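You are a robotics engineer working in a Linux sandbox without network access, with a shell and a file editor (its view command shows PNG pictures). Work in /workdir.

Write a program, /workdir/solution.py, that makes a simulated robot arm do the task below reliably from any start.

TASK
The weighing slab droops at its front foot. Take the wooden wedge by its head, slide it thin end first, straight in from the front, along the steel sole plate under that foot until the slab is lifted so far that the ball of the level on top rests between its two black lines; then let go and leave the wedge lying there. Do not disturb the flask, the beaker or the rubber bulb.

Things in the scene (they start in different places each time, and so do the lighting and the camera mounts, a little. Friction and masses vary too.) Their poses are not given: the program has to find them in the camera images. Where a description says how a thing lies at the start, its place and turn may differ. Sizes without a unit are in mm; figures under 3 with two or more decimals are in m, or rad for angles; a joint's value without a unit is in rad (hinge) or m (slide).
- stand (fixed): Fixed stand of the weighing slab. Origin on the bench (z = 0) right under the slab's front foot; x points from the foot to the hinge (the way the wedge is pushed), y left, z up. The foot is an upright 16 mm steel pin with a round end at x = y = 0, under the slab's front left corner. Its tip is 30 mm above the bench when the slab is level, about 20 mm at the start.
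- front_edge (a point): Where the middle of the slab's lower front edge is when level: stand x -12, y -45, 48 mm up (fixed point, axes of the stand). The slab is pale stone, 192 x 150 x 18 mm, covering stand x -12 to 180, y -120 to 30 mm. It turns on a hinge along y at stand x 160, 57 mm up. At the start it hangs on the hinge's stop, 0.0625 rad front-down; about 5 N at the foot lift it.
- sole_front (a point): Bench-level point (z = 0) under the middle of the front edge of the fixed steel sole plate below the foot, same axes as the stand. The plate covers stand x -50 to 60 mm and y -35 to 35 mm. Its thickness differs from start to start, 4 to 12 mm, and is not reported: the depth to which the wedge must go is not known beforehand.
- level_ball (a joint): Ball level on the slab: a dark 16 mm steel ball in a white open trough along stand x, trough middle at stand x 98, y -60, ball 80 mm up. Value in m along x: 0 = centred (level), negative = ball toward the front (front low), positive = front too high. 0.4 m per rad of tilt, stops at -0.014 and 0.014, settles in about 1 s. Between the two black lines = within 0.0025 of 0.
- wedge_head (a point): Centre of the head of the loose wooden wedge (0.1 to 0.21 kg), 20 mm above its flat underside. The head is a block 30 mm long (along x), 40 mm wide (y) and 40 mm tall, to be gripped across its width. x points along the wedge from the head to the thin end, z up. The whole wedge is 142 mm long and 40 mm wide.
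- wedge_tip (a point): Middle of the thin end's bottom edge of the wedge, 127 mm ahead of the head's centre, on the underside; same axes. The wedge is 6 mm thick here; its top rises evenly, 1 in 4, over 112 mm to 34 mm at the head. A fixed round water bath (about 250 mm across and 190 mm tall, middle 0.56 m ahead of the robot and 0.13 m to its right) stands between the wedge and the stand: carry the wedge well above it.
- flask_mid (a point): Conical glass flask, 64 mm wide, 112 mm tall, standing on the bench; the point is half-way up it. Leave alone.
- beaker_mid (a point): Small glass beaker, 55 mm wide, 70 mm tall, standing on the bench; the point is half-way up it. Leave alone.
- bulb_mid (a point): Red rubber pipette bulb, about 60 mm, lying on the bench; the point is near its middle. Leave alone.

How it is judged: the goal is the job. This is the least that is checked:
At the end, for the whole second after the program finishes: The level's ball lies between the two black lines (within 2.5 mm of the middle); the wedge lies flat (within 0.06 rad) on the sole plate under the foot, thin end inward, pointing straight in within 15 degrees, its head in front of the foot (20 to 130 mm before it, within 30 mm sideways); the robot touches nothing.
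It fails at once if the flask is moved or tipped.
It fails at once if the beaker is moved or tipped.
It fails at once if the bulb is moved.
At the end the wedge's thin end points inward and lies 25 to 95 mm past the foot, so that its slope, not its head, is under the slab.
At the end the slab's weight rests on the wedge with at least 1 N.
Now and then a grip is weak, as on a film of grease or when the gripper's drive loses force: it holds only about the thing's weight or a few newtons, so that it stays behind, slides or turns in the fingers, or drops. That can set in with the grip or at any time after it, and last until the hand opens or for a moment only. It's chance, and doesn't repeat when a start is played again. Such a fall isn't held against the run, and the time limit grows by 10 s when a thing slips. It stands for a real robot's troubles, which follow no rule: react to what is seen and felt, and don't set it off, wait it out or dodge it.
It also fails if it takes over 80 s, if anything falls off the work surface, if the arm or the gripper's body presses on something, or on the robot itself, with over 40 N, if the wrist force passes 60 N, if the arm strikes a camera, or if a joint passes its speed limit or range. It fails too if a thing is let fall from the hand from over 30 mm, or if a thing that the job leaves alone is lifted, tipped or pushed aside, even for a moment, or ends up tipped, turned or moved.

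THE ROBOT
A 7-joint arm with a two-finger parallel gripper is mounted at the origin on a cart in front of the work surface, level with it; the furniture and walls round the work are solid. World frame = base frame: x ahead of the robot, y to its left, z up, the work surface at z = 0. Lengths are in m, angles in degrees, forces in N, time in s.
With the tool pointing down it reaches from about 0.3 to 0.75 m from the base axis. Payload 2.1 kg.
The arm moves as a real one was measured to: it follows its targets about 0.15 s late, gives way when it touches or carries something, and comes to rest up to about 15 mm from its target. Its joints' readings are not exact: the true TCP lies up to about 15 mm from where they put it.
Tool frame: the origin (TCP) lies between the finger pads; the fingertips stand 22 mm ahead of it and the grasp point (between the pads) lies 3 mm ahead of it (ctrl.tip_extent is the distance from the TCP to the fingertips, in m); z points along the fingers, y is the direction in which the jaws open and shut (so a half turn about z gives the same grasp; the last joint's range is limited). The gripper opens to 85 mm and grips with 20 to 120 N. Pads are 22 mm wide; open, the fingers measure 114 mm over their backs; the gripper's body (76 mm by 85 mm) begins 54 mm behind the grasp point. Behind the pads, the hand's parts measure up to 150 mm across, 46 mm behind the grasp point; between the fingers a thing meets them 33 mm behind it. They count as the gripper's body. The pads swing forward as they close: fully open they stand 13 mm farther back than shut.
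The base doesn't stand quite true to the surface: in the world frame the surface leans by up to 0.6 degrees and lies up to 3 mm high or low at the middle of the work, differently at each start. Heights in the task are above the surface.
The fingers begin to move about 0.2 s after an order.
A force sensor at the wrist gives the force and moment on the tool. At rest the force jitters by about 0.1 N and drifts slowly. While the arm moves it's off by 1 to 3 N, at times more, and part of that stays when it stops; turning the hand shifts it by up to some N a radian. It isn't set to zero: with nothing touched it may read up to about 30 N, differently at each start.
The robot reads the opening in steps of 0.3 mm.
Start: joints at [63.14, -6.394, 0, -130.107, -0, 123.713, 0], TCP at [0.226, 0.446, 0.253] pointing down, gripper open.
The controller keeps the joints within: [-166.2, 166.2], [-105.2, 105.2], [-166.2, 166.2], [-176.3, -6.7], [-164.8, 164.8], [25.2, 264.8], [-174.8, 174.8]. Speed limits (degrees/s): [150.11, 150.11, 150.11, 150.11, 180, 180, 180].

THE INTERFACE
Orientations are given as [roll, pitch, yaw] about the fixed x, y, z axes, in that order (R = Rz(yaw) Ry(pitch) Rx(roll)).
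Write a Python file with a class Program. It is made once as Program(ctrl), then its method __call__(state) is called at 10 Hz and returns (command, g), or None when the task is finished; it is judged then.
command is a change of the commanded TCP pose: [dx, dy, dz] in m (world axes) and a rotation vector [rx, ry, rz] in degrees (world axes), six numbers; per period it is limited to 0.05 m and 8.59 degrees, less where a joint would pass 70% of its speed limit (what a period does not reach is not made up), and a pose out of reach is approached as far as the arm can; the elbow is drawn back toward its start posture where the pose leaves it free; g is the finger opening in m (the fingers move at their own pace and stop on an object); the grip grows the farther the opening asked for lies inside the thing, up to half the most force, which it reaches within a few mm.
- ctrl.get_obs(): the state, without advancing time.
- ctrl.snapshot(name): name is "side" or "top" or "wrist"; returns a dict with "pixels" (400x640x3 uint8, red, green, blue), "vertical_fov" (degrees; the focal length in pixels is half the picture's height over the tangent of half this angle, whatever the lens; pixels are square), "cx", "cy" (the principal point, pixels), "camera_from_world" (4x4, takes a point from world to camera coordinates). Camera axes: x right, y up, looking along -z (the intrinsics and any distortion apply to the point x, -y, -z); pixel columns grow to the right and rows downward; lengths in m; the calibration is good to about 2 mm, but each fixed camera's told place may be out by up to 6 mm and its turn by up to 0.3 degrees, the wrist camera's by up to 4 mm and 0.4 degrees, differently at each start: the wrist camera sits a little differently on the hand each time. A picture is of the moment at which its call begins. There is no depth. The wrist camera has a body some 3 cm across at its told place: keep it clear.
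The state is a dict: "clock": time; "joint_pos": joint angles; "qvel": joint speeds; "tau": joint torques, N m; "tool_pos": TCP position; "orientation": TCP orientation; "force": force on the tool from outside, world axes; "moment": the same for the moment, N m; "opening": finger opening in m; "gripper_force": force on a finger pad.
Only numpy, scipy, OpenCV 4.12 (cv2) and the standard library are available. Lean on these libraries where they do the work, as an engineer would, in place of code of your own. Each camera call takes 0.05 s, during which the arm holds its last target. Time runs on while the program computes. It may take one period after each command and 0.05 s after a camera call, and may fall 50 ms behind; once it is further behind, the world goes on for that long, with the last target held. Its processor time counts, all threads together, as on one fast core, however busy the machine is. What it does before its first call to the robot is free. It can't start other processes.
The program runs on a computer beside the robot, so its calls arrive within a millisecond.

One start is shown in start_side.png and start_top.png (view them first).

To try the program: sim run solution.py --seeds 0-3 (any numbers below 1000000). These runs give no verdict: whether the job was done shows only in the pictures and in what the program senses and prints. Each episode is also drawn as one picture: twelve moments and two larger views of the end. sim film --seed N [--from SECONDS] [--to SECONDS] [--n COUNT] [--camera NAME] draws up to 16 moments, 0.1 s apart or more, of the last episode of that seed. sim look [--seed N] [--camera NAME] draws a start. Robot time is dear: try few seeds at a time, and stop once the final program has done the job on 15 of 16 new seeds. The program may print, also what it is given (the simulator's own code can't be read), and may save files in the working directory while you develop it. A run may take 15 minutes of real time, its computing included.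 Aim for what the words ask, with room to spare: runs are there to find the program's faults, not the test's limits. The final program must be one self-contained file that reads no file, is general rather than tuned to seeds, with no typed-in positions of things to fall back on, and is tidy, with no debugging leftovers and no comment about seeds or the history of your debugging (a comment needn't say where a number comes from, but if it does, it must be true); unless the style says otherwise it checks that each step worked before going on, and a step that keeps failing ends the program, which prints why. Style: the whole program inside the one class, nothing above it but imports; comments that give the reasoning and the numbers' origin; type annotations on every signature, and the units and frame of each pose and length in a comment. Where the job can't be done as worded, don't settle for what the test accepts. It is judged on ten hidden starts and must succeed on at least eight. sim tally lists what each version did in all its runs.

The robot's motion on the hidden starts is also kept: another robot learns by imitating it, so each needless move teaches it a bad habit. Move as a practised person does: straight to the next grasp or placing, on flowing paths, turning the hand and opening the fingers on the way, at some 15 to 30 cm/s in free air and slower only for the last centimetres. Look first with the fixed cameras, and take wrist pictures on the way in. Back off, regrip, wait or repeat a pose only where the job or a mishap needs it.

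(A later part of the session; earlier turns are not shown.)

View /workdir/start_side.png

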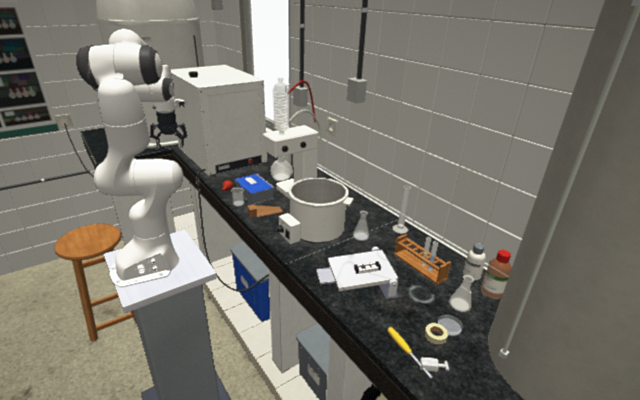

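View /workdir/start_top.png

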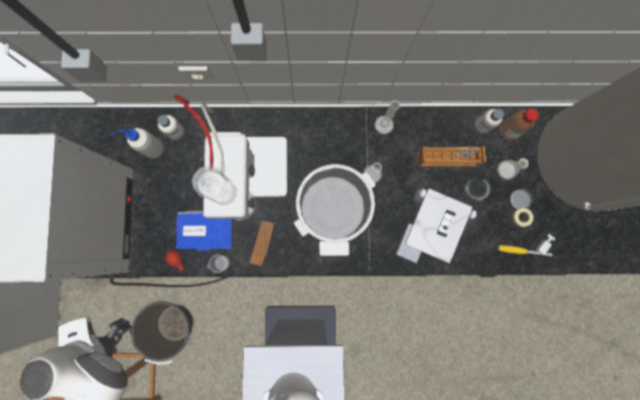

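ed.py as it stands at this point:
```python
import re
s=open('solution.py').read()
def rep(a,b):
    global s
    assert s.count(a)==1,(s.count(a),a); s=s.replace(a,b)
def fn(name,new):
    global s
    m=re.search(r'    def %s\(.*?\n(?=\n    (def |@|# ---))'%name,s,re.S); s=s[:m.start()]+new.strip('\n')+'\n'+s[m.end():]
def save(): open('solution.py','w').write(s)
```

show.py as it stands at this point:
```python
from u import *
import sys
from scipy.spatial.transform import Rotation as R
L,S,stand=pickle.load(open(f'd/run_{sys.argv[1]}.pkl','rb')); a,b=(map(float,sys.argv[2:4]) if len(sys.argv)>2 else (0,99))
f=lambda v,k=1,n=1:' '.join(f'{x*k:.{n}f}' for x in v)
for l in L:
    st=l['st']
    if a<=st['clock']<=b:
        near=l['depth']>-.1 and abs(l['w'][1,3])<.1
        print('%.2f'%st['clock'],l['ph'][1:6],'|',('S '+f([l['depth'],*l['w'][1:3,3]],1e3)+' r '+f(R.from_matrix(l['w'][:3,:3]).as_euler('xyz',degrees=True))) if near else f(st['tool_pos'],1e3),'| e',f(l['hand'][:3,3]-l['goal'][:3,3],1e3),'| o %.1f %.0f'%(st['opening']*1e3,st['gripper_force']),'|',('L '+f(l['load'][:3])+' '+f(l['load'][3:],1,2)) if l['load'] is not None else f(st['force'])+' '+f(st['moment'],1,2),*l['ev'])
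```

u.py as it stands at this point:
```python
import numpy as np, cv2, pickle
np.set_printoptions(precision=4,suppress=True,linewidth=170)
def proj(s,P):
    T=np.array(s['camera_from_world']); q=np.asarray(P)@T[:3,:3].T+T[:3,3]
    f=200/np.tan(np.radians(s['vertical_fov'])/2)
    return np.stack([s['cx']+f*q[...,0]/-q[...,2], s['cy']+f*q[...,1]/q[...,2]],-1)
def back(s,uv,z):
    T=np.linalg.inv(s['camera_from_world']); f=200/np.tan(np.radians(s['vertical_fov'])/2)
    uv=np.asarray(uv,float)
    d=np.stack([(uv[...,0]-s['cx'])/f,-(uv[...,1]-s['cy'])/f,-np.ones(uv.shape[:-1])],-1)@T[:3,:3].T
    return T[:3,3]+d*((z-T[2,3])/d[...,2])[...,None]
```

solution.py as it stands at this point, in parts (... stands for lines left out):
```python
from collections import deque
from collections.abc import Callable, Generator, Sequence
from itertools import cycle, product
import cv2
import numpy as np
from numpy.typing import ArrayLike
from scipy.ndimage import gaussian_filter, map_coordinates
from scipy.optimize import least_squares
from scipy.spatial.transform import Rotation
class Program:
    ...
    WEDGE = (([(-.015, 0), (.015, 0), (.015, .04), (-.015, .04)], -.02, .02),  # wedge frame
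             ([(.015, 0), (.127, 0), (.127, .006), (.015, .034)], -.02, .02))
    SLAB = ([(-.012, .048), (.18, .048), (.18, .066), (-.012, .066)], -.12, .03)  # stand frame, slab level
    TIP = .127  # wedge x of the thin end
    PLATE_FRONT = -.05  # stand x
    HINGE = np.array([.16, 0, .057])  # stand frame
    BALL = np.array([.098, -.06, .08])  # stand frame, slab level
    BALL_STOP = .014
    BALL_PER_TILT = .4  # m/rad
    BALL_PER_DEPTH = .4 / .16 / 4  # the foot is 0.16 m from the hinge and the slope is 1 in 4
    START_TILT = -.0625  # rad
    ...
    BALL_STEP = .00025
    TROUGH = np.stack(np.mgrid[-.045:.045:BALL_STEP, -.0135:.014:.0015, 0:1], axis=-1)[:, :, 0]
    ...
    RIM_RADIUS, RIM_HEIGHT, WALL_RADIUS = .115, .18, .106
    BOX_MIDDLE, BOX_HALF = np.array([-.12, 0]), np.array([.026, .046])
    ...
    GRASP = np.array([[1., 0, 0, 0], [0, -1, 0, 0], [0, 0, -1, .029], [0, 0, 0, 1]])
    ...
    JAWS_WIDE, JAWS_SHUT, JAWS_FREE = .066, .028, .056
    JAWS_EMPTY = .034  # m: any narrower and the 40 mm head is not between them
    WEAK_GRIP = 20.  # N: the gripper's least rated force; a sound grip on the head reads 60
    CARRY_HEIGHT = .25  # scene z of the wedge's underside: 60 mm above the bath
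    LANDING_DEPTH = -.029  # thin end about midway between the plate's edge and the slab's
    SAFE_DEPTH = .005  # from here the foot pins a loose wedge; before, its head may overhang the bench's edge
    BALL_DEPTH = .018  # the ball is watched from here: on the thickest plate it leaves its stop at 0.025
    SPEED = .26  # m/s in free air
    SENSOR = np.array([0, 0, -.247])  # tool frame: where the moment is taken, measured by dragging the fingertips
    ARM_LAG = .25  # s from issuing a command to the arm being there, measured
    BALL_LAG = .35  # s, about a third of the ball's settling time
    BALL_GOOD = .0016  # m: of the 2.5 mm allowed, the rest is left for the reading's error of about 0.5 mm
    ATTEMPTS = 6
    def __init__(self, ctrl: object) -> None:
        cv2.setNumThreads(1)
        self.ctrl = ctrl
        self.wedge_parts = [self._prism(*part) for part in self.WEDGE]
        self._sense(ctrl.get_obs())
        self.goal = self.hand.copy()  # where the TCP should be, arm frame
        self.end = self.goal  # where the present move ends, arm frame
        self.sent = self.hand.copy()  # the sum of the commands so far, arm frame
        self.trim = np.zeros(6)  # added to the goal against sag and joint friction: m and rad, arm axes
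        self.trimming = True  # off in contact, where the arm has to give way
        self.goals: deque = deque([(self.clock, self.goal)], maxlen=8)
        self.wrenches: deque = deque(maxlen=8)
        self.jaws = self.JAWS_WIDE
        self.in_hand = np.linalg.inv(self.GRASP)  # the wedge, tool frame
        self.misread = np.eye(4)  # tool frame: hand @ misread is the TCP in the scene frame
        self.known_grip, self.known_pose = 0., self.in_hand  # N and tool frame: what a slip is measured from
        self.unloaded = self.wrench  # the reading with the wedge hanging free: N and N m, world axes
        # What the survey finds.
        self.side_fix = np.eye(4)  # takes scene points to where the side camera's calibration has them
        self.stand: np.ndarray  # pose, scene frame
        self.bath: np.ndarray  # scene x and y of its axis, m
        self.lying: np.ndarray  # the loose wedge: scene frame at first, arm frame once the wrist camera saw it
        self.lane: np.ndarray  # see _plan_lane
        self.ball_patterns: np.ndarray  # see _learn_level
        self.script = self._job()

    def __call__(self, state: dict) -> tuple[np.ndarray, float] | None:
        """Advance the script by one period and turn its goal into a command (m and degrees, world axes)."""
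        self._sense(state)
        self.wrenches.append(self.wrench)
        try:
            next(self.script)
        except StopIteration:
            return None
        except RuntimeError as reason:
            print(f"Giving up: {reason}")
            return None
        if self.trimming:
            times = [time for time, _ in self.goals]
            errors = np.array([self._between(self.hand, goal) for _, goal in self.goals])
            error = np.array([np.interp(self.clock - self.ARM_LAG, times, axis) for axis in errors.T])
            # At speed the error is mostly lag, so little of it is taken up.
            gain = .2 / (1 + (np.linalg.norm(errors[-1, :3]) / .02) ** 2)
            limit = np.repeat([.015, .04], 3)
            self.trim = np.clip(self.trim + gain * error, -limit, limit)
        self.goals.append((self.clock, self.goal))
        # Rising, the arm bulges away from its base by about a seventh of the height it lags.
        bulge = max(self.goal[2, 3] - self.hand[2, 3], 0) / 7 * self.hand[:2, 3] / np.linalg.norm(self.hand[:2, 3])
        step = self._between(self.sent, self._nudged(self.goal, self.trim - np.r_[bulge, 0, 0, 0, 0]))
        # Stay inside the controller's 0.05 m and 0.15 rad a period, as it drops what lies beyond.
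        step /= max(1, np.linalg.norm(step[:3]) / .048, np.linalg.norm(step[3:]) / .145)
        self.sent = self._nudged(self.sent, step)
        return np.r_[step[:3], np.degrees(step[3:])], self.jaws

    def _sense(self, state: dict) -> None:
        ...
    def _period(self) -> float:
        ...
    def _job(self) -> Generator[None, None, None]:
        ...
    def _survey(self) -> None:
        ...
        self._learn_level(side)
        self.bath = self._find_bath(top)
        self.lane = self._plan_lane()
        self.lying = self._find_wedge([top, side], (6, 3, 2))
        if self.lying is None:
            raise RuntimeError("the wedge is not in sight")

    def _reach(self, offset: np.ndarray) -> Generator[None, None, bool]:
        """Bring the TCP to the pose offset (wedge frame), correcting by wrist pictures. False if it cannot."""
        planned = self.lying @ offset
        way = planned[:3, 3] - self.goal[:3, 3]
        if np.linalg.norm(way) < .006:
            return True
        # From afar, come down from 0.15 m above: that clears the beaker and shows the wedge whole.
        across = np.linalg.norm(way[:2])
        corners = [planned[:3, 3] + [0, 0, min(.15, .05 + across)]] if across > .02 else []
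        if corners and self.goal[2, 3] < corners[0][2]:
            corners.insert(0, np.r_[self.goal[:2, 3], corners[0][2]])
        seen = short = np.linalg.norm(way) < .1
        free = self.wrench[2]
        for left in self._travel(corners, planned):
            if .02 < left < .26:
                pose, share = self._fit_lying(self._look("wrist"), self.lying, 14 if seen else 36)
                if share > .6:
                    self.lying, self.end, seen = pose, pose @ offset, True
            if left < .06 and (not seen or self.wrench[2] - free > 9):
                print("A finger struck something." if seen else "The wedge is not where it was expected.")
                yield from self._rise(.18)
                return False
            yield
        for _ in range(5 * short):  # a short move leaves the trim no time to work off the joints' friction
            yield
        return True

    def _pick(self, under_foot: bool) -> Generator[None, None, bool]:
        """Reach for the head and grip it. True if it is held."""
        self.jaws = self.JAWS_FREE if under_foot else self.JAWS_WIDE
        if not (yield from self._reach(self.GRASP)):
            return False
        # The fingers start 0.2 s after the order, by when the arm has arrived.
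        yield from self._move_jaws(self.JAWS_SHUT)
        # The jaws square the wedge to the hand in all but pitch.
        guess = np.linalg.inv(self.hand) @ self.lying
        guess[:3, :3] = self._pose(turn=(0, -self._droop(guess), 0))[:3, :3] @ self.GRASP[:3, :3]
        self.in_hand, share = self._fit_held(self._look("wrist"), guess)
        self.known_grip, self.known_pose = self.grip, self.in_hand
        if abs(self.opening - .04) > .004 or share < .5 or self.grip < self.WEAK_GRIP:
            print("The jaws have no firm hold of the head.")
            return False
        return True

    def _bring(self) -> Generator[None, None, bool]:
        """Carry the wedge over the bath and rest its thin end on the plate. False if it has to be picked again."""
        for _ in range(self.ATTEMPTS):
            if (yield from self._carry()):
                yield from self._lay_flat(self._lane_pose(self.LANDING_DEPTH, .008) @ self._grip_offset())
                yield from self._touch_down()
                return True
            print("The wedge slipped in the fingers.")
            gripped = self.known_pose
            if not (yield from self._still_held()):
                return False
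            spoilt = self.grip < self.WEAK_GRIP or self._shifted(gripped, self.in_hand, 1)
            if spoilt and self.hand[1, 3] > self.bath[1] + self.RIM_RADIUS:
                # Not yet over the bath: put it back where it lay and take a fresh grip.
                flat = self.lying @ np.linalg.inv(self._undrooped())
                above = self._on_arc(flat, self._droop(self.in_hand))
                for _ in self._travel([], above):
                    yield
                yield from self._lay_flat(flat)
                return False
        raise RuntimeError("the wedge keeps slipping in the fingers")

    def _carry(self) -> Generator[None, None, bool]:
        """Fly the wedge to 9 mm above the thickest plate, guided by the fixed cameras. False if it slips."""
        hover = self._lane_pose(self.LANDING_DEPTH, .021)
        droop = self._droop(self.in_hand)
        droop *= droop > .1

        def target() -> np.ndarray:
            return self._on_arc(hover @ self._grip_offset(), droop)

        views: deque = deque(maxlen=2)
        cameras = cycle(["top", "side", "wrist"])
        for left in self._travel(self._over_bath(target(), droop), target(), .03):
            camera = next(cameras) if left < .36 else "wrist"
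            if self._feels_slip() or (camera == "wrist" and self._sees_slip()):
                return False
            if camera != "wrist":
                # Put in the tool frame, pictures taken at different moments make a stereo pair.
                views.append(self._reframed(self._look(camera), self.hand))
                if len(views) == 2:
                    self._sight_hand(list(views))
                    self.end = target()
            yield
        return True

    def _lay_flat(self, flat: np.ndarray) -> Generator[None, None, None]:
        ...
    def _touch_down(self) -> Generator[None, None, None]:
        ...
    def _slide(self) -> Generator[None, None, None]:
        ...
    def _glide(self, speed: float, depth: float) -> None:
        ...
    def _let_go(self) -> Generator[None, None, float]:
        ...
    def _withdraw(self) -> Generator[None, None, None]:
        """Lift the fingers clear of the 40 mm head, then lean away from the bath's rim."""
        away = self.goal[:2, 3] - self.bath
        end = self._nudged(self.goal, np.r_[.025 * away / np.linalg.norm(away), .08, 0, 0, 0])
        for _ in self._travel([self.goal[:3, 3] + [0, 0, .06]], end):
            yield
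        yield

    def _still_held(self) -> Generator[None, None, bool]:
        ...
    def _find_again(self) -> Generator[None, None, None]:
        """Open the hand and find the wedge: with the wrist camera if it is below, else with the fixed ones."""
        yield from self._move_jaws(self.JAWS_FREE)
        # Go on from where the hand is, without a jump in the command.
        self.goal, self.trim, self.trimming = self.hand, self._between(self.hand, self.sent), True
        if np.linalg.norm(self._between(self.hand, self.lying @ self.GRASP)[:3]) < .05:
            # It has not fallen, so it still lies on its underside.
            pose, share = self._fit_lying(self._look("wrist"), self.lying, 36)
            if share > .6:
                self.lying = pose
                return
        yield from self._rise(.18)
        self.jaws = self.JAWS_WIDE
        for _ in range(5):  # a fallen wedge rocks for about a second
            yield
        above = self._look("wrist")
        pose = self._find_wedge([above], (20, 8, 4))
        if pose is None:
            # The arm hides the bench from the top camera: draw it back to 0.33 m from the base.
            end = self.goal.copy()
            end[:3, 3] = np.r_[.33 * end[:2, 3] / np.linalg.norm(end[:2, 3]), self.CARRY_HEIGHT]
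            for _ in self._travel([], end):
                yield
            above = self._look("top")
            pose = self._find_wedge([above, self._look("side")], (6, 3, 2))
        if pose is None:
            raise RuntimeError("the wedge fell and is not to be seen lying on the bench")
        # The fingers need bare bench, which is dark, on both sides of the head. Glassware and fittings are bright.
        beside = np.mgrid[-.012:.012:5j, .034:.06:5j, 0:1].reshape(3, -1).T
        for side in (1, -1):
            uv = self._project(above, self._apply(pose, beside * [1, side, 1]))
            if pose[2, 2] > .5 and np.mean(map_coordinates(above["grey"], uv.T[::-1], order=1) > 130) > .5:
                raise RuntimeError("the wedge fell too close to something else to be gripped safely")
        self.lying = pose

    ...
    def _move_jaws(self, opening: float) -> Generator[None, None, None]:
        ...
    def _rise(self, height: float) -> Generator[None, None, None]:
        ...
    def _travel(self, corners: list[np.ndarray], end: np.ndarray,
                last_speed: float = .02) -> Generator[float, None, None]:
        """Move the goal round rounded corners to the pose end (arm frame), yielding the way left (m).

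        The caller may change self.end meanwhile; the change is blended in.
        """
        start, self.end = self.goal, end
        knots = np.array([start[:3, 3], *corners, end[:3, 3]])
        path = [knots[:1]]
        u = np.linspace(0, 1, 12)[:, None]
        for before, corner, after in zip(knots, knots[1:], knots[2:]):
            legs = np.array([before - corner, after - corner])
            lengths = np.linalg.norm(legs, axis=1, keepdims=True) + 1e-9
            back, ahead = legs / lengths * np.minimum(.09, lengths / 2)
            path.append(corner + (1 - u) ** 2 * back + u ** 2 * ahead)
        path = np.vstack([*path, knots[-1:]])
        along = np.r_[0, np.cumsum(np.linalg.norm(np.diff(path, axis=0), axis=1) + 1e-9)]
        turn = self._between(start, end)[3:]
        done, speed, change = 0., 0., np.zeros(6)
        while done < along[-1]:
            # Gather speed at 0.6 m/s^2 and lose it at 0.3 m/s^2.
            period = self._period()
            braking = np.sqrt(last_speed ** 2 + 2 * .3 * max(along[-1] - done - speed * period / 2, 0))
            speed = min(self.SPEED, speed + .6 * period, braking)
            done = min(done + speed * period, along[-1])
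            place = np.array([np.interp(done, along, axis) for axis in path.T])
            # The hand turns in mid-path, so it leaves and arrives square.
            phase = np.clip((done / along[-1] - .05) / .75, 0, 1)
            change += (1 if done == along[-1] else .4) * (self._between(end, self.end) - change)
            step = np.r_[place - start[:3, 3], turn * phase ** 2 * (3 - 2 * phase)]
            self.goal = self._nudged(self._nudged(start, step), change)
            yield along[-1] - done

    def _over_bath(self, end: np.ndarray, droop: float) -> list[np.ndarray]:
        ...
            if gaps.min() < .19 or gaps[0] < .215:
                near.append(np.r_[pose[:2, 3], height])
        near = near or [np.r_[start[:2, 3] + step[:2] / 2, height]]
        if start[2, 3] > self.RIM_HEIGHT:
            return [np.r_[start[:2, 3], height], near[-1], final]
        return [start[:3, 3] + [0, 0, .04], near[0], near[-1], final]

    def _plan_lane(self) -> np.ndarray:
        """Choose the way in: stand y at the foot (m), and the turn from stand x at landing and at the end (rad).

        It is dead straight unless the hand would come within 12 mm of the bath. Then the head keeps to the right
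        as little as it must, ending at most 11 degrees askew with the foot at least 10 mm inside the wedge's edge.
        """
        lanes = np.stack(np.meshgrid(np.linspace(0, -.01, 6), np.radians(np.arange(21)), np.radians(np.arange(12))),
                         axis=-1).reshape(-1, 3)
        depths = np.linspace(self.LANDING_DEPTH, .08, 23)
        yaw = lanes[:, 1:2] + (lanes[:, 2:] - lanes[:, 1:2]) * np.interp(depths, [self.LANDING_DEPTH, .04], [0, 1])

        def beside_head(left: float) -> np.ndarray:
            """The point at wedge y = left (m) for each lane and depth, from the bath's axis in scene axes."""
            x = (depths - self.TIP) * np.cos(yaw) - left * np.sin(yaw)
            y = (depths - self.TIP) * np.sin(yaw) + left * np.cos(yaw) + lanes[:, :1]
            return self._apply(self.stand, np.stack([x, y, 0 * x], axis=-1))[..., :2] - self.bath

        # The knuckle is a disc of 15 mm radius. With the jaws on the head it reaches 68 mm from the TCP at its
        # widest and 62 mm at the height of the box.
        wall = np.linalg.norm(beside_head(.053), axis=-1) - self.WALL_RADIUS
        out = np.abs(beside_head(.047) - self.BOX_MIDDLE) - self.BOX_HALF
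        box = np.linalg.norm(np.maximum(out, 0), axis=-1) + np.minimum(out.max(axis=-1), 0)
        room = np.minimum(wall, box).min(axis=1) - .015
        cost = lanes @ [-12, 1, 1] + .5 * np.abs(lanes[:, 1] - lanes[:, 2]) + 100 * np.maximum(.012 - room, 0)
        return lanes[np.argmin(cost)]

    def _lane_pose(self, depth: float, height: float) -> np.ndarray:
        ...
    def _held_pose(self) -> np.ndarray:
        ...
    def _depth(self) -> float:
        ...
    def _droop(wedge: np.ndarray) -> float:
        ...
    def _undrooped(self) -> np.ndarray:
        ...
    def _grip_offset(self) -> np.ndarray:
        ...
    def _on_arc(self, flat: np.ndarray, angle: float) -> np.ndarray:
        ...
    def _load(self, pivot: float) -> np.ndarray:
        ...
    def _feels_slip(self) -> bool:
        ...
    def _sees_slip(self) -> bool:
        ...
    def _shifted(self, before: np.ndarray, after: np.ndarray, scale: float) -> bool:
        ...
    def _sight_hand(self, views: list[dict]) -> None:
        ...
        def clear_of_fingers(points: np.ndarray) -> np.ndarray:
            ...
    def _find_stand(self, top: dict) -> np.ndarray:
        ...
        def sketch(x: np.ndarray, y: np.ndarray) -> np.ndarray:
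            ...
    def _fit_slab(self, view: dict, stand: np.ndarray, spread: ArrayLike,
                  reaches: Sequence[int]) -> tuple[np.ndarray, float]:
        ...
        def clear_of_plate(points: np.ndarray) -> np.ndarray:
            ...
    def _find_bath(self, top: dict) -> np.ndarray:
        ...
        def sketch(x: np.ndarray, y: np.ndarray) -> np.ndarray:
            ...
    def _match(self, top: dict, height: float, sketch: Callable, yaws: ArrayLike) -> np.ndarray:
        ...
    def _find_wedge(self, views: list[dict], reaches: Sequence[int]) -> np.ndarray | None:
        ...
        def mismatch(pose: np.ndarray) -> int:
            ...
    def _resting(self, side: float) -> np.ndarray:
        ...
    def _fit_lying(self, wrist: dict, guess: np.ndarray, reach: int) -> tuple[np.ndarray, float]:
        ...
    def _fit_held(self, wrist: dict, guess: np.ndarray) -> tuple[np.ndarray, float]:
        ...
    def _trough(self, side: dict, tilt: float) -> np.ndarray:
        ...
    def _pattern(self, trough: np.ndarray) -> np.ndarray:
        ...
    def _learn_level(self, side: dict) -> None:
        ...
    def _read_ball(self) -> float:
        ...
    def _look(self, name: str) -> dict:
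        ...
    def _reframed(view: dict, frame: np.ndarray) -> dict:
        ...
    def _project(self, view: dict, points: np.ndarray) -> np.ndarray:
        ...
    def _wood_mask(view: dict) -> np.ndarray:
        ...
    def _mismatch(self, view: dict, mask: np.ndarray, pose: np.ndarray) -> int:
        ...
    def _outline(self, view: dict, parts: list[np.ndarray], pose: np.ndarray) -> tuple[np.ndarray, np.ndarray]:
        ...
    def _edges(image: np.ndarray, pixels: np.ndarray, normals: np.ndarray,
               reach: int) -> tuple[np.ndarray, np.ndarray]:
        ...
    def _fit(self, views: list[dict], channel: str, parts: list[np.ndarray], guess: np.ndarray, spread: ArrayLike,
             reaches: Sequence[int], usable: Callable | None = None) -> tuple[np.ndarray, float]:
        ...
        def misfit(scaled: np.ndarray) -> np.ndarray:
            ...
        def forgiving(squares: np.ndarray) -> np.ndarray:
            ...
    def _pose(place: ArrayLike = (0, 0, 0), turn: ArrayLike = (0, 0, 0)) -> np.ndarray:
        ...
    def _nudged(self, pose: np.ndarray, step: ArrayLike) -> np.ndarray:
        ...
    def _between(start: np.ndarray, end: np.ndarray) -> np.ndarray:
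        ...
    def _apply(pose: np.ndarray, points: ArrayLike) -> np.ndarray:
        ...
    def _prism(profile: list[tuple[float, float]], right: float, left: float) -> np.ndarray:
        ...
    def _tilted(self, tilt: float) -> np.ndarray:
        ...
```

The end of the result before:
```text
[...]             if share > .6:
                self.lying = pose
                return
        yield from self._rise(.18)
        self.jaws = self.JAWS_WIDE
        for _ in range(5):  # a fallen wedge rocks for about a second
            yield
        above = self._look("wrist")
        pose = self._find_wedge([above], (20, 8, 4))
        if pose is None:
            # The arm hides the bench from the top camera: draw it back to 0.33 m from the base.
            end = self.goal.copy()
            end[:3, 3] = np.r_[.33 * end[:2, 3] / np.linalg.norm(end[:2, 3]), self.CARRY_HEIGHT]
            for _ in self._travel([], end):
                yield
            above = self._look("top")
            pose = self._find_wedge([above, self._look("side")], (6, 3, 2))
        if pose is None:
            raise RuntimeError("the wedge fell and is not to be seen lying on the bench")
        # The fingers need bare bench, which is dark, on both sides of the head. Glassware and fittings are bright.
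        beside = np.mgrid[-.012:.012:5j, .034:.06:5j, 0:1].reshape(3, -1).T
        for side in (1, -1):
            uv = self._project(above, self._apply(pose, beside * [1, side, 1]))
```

```bash
cd /workdir; python - <<'E'
import ed
from ed import *
rep('''        # Go on from where the hand is, without a jump in the command.
        self.goal, self.trim, self.trimming = self.hand, self._between(self.hand, self.sent), True
''','''        # Count afresh from where the free hand is: that also forgets any command the controller cut short.
        self.goal, self.sent, self.trim, self.trimming = self.hand, self.hand, np.zeros(6), True
        self.goals = deque([(self.clock, self.goal)], maxlen=8)
''')
rep('np.repeat([.015, .04], 3)','np.repeat([.025, .06], 3)')
rep('''        done, speed, change = 0., 0., np.zeros(6)
''','''        # The turn peaks at twice its mean rate: keep that under 1.4 rad/s.
        top_speed = min(self.SPEED, max(.7 * along[-1] / (np.linalg.norm(turn) + 1e-9), last_speed))
        done, speed, change = 0., 0., np.zeros(6)
''')
rep('min(self.SPEED, speed +','min(top_speed, speed +')
rep('''                for _ in self._travel([], above):
''','''                wide = np.r_[above[:2, 3] + .05 * self._from_bath(above), self.goal[2, 3]]  # of the bath's handle
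                for _ in self._travel([wide] if wide[2] > self.RIM_HEIGHT else [], above):
''')
rep('''        away = self.goal[:2, 3] - self.bath
        end = self._nudged(self.goal, np.r_[.025 * away / np.linalg.norm(away), .08, 0, 0, 0])''','''        end = self._nudged(self.goal, np.r_[.025 * self._from_bath(self.goal), .08, 0, 0, 0])''')
rep('''    def _plan_lane(''','''    def _from_bath(self, pose: np.ndarray) -> np.ndarray:
        """The level unit vector (x, y) from the bath's axis toward a pose (arm frame)."""
        away = pose[:2, 3] - self.bath
        return away / np.linalg.norm(away)

    def _plan_lane(''')
rep('''    def _reach(self, offset: np.ndarray) ->''','''    def _reach(self) ->''')
rep("Bring the TCP to the pose offset (wedge frame), correcting by wrist pictures. False if it cannot.","Bring the open fingers round the head, correcting by wrist pictures on the way. False on a mishap.")
rep("self.lying @ offset","self.lying @ self.GRASP"); rep("pose @ offset","pose @ self.GRASP")
rep("self._reach(self.GRASP)","self._reach()")
save()
E
cat solution.py harness.txt > devdroop.py; cat >> devdroop.py <<'E'
    first=True; once=True
    def _reach(s):
        r=yield from super()._reach()
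        if s.first:
            s.first=False; a=s.goal
            for u in np.linspace(0,1,18): s.goal=s._nudged(a,np.r_[0,0,.002*u,a[:3,1]*.5*u]); yield
            for i in range(6): yield
        return r
    def _feels_slip(s):
        if s.once and s.hand[1,3]<-.1: s.once=False; s.in_hand=s._undrooped(); return True
        return super()._feels_slip()
    def _still_held(s):
        r=yield from super()._still_held(); print('held',r,'droop',57.3*s._droop(s.in_hand),(s.in_hand@s.GRASP)[:3,3],s.grip); return r
E
sim run devdroop.py --seeds 17 | tee o.txt; python show.py $(awk '/log /{print $2}' o.txt) 8 18 | cut -c1-160 | awk 'NR%2==0'
```

```text
seed 17: stopped at 8.06 s: the force at the wrist passed 60 N (8.06 s, 0.12 s of it while the program computed)
  peaks (forces smoothed over 0.04 s; joint_speed as a share of its limit): {'wrist_N': 60.19, 'joint_speed': 0.55}
seed 17 drawn, picture: /workdir/pics/film_30_17.png
1 run
Traceback (most recent call last):
  File "/workdir/show.py", line 4, in <module>
    L,S,stand=pickle.load(open(f'd/run_{sys.argv[1]}.pkl','rb')); a,b=(map(float,sys.argv[2:4]) if len(sys.argv)>2 else (0,99))
                          ~~~~^^^^^^^^^^^^^^^^^^^^^^^^^^^^^^^^^
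FileNotFoundError: [Errno 2] No such file or directory: 'd/run_8.pkl'
```

```bash
cd /workdir; cp $(sim film --seed 17 --from 4.5 --to 8.05 --n 12 --camera side | awk '{print $2}') m.png; cp $(sim film --seed 17 --from 4.5 --to 8.05 --n 12 --camera wrist | awk '{print $2}') m1.png
```

View /workdir/m.png

View /workdir/m1.png

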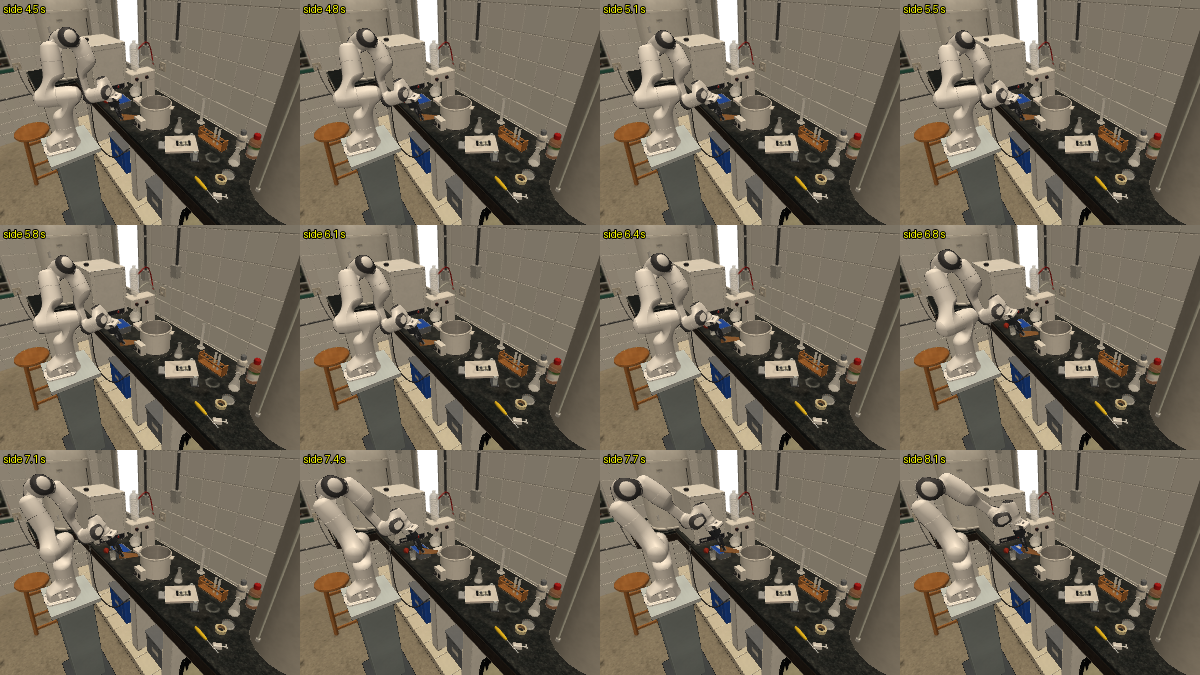

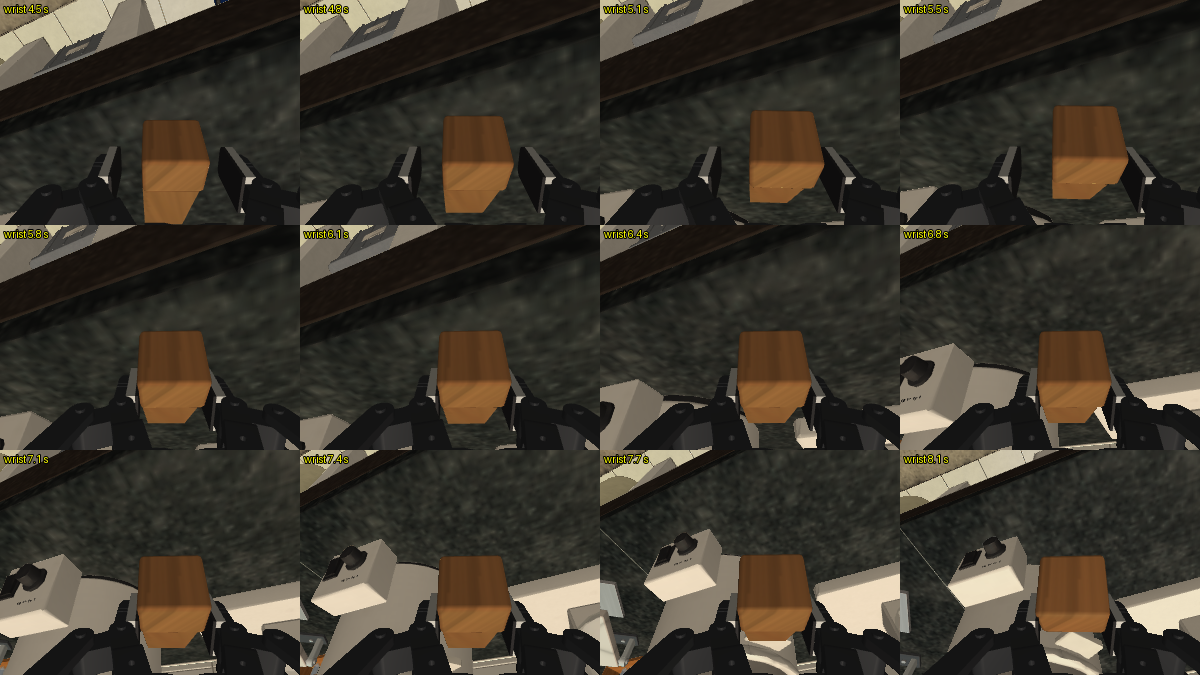

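```bash
cd /workdir; python - <<'E'
from ed import *
rep('''            camera = next(cameras) if''','''            if np.linalg.norm(self.wrench[:3] - free) > 15:  # motion alone shifts the reading by a few N
                self.goal = self.hand
                yield
                raise RuntimeError("the wedge or the hand struck something on the way")
            free = np.median(self.wrenches, axis=0)[:3]
            camera = next(cameras) if''')
rep('''        cameras = cycle(["top", "side", "wrist"])
''','''        cameras, free = cycle(["top", "side", "wrist"]), self.wrench[:3]
''')
rep('''                self.goal = self.hand
                yield
''','''                self.goal = self.hand
                for _ in range(3):  # take back the command's lead, or the arm would press on
                    yield
''')
rep("> 15:  # motion","> 20:  # motion")
save()
s=open('devdroop.py').read(); tail=s[s.index("    first=True; once"):]
open('devdroop.py','w').write(open('solution.py').read()+open('harness.txt').read()+tail+'''    def _bring(s):
        a=s.goal
        if s.once:
            for u in np.linspace(0,1,20): s.goal=s._nudged(a,np.r_[0,0,.1*u**.7,-a[:3,1]*.5*u]); yield
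        return (yield from super()._bring())
''')
E
sim run devdroop.py --seeds 17 | tee o.txt; python show.py $(awk '/log /{print $2}' o.txt) 9.5 18 | cut -c1-160 | awk 'NR%2==0'
```

```text
seed 17: ran (15.38 s, 0.18 s of it while the program computed)
  peaks (forces smoothed over 0.04 s; joint_speed as a share of its limit): {'wrist_N': 38.67, 'joint_speed': 0.68}
  printed:
    The wedge slipped in the fingers.
    held True droop 30.035950022574525 [-0.00923483  0.00043628  0.00302991] 60.36693219328299
    held True droop 19.9715801024452 [-0.0096368   0.00018873  0.00371181] 59.727265387773514
    Giving up: the wedge goes no farther and the slab is not level
    log 374319
seed 17 drawn, picture: /workdir/pics/film_31_17.png
1 run
9.76 still | 404.9 -103.5 343.8 | e -2.4 91.9 4.9 | o 39.3 60 | L 0.3 -0.0 -1.6 0.09 -0.24 -0.00
9.96 still | 399.6 -168.7 345.0 | e -7.7 26.7 6.2 | o 39.3 60 | L 2.8 -2.1 -1.0 0.49 0.45 0.26
10.26 carry | 406.3 -200.5 337.1 | e -0.1 21.2 -5.3 | o 39.3 60 | L 2.4 0.5 -1.3 0.05 0.12 -0.04 fit2 [-32.5 -11.6  29.9] [-30.   -0.4] 0.81
10.56 carry | S -90.2 85.4 313.8 r -1.5 30.7 1.7 | e 1.2 52.1 58.4 | o 39.3 60 | L 1.2 1.1 0.5 -0.06 0.33 -0.21 fit2 [-32.  -12.2  30.5] [-30.   -0.6] 0.81
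10.86 carry | S -67.8 44.3 268.8 r -0.8 31.3 0.8 | e -3.5 34.4 84.3 | o 39.3 60 | L 2.6 -0.6 -1.4 0.24 0.21 0.19 fit1 [-23.9   0.4  28. ] [-30.  -0.] 0.77
11.16 carry | S -59.1 13.8 194.7 r -1.7 31.9 1.0 | e -10.1 24.7 66.2 | o 39.3 60 | L 3.3 0.6 -2.0 0.13 0.13 -0.02 fit2 [-34.8 -10.2  27.3] [-30.   -1.1] 0.81
11.46 carry | S -56.0 -11.4 160.4 r -6.4 32.7 -1.8 | e -21.0 6.8 65.5 | o 39.3 60 | L 1.4 -0.0 -1.2 0.22 0.01 0.09 fit2 [-35.8 -10.2  26.8] [-30.   -1.2] 0.72
11.76 carry | S -46.3 -8.9 122.5 r -2.4 32.3 0.2 | e -14.5 2.9 36.9 | o 39.3 60 | L 1.5 0.2 -1.8 0.10 -0.17 0.01 fit1 [-24.    0.4  28. ] [-30.1  -0. ] 0.80
12.01 lay_f | S -44.7 -0.6 106.2 r -0.4 32.5 1.2 | e -4.8 4.8 37.8 | o 39.3 60 | L 1.5 -0.1 -0.3 0.19 0.17 0.10
12.21 lay_f | S -45.2 -3.2 95.9 r -1.2 32.5 0.6 | e 0.3 -2.0 37.6 | o 39.3 60 | L 2.6 -0.6 -0.6 0.24 0.33 0.18
12.41 lay_f | S -52.6 -0.9 83.5 r -0.9 32.9 0.8 | e 2.1 -0.8 35.7 | o 39.3 60 | L 2.1 -0.6 -1.1 0.28 0.09 0.18
12.61 lay_f | S -60.2 -0.5 72.8 r -1.1 33.0 0.8 | e 1.3 0.1 36.6 | o 39.3 60 | L 1.3 -0.6 -1.0 0.28 -0.05 0.22
12.81 lay_f | S -65.6 -1.5 62.8 r -1.3 32.8 0.6 | e 0.2 -0.3 38.9 | o 39.3 61 | L -6.5 -0.1 6.2 0.16 0.18 0.08
13.01 still | S -63.0 -3.1 57.8 r -2.0 31.7 0.3 | e 1.7 -3.1 41.0 | o 39.0 60 | L -6.3 1.6 9.1 0.39 0.51 0.28
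13.21 still | S -65.9 -4.0 48.2 r -1.8 31.3 0.4 | e -1.7 -1.8 31.6 | o 39.0 60 | L -4.6 -1.1 6.9 0.29 -0.03 0.14
13.51 slide | S -52.8 -2.8 42.3 r -1.5 21.3 0.6 | e -12.6 6.5 31.2 | o 39.0 60 | L -6.5 -1.0 1.7 0.05 -0.25 0.15 fit1 [-19.3   0.2  31.1] [-19.6  -0. ] 0.90
13.81 slide | S -52.6 -2.8 42.0 r -1.6 21.4 0.6 | e -26.6 16.1 36.4 | o 39.0 61 | L -18.9 -1.1 3.8 0.14 -0.12 0.37 fit1 [-19.3   0.2  31.1] [-19.2  -0. ] 0.90
```

```bash
cd /workdir; python - <<'E'
from u import *
import glob
from solution import Program as P
lim=np.array([150]*4+[180]*3)
L=pickle.load(open('d/run_374319.pkl','rb'))[0]
for l in L:
    if 10.7<l['st']['clock']<12.1: print('%.2f'%l['st']['clock'],l['st']['joint_pos'].round(),l['st']['qvel'].round(),l['st']['force'].round(),l['st']['tau'].round(),(l['sent'][:3,3]*1e3).round(),(l['goal'][:3,3]*1e3).round())
for f in glob.glob('d/run_??*.pkl'):
    L=pickle.load(open(f,'rb'))[0]; L=[l for l in L if l['ph'] in('_reach','_pick','_carry','_touch_down')]
    q=np.array([l['st']['joint_pos'] for l in L]); v=np.array([abs(l['st']['qvel'])/lim for l in L]); t=[l for l in L if l['ph']=='_touch_down']
    print(f,v.max(0).round(2),q[:,3].min().round(),q[-1].round(),(P._between(t[-1]['goal'],t[-1]['sent'])*[1e3,1e3,1e3,57,57,57]).round(1) if t else '')
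E
```

```text
10.71 [  89.   27. -127. -127.   21.  107.  -13.] [-36. -17.  25.  -3.   0.  20. -10.] [ 7. -1. -2.] [  0.   1. -10.  22.   0.   3.  -0.] [ 406. -283.  253.] [ 403. -282.  250.]
10.86 [  83.   24. -122. -128.   21.  112.  -14.] [-31. -27.  33. -14.  -4.  34.   0.] [ 7. -1. -5.] [  1.   4. -10.  24.  -0.   4.  -1.] [ 405. -298.  216.] [ 402. -297.  214.]
11.01 [  78.   20. -116. -130.   19.  118.  -14.] [-36. -27.  38. -13. -13.  36.   0.] [ 8.  2. -4.] [-1.  3. -9. 24. -0.  4.  0.] [ 405. -310.  184.] [ 402. -309.  182.]
11.16 [  70.   15. -108. -132.   16.  125.  -12.] [-45. -32.  46. -11. -34.  34.  17.] [ 8.  0. -6.] [ 1.  1. -9. 25. -1.  3.  1.] [ 406. -319.  157.] [ 402. -317.  155.]
11.31 [  66.    9. -104. -133.    6.  128.   -6.] [ -9. -48.  12.   0. -65.  16.  46.] [ 7.  0. -6.] [ 0.  1. -5. 24. -0.  4.  1.] [ 407. -323.  135.] [ 403. -321.  135.]
11.46 [  66.    1. -103. -133.   -6.  130.    3.] [  0. -57.  -1.   1. -65.  11.  47.] [ 7.  0. -4.] [ 1.  5. -2. 24.  0.  3.  0.] [ 408. -323.  121.] [ 403. -321.  121.]
11.61 [  68.   -7. -106. -133.  -15.  132.    9.] [ 20. -49. -24.   2. -43.   9.  29.] [ 6. -1. -4.] [ 2. 10.  4. 23.  0.  3.  0.] [ 409. -324.  113.] [ 404. -321.  114.]
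11.76 [  71.  -14. -109. -133.  -21.  133.   13.] [ 14. -34. -14.   0. -27.   6.  19.] [ 7.  1. -4.] [ 2. 15.  7. 23. -0.  3.  0.] [ 409. -323.  111.] [ 404. -321.  113.]
11.91 [  73.  -17. -111. -133.  -24.  134.   15.] [  5. -18.  -5.   2. -15.   2.  12.] [ 8.  0. -5.] [ 1. 17.  9. 23. -0.  3.  0.] [ 409. -323.   98.] [ 404. -321.  100.]
12.01 [  73.  -19. -111. -133.  -26.  134.   16.] [  1. -10.  -1.   2. -14.   0.  11.] [ 7.  0. -3.] [ 1. 16.  8. 21. -0.  3.  1.] [ 405. -321.   93.] [ 400. -318.   95.]
d/run_422378.pkl [0.21 0.32 0.12 0.18 0.14 0.26 0.26] -152.0 [ -23.   16.  -20. -140.   12.  154.  -16.] [ 4.9 -3.2 -0.1 -0.1 -1.2  0.4]
d/run_271035.pkl [0.17 0.33 0.12 0.15 0.11 0.25 0.14] -153.0 [ -13.    9.  -16. -153.    7.  160.   -1.] [ 5.8 -2.7 -0.5  0.1 -1.   0.4]
d/run_305120.pkl [0.19 0.31 0.11 0.15 0.11 0.24 0.25] -147.0 [   3.  -18.  -20. -137.   -6.  121.   16.] 
d/run_392281.pkl [0.19 0.35 0.12 0.18 0.18 0.27 0.14] -155.0 [ -29.   15.  -10. -141.    7.  156.   -2.] [ 6.2 -3.4  0.3  0.  -1.2  0.4]
d/run_360054.pkl [0.16 0.29 0.11 0.15 0.15 0.24 0.14] -147.0 [ -18.   19.  -12. -133.    9.  152.    7.] [ 3.4 -0.4  0.1  0.2 -1.3  0.5]
d/run_299226.pkl [0.19 0.29 0.12 0.17 0.16 0.25 0.16] -151.0 [ -17.   14.  -13. -144.    8.  157.   -8.] [ 2.9 -0.7 -0.5  0.  -1.2  0.4]
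d/run_403413.pkl [0.2  0.35 0.11 0.18 0.15 0.28 0.17] -152.0 [ -23.   17.  -16. -139.   12.  155.  -12.] [ 4.4 -2.3 -0.5 -0.1 -1.1  0.4]
d/run_293575.pkl [0.18 0.35 0.13 0.17 0.14 0.28 0.22] -152.0 [ -30.   25.   -1. -124.    1.  148.   -7.] [ 4.1 -1.5  0.2 -0.  -1.3  0.4]
d/run_379578.pkl [0.17 0.36 0.11 0.16 0.13 0.25 0.14] -152.0 [ -26.   11.  -14. -148.    7.  157.   -7.] [ 4.7 -2.6  0.  -0.1 -1.2  0.4]
d/run_307559.pkl [0.2  0.33 0.12 0.17 0.14 0.26 0.22] -151.0 [ -16.   13.  -15. -146.    9.  159.  -12.] [ 3.6 -1.3 -0.6 -0.  -1.2  0.4]
d/run_397661.pkl [0.16 0.34 0.11 0.15 0.16 0.24 0.16] -147.0 [ -25.   14.  -18. -144.   13.  158.  -23.] [ 4.6 -3.4 -0.2 -0.3 -1.1  0.4]
d/run_355669.pkl [0.18 0.34 0.12 0.16 0.13 0.27 0.28] -149.0 [ -27.   24.   -9. -126.    7.  149.  -13.] [ 3.7 -1.6  0.3 -0.2 -1.2  0.4]
d/run_373628.pkl [0.2  0.31 0.11 0.17 0.12 0.25 0.22] -151.0 [ -34.   14.   -2. -141.    2.  154.   -1.] [ 5.3 -3.   0.  -0.3 -0.5  0.5]
d/run_290228.pkl [0.18 0.34 0.12 0.18 0.17 0.26 0.16] -153.0 [ -20.    9.   -8. -152.    5.  161.   11.] [ 6.1 -2.5 -0.7  0.2 -1.   0.4]
d/run_358264.pkl [0.17 0.34 0.12 0.17 0.17 0.25 0.13] -150.0 [ -22.   15.  -15. -143.   10.  157.  -15.] [ 5.7 -3.2 -0.2 -0.1 -1.1  0.4]
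d/run_374319.pkl [0.53 0.38 0.54 0.18 0.38 0.28 0.36] -165.0 [  71.  -14. -109. -133.  -21.  133.   13.] 
d/run_311349.pkl [0.18 0.34 0.1  0.17 0.13 0.27 0.12] -151.0 [ -17.   19.  -12. -133.    9.  151.  -14.] [ 3.3 -0.5  0.8  0.  -1.3  0.5]
```

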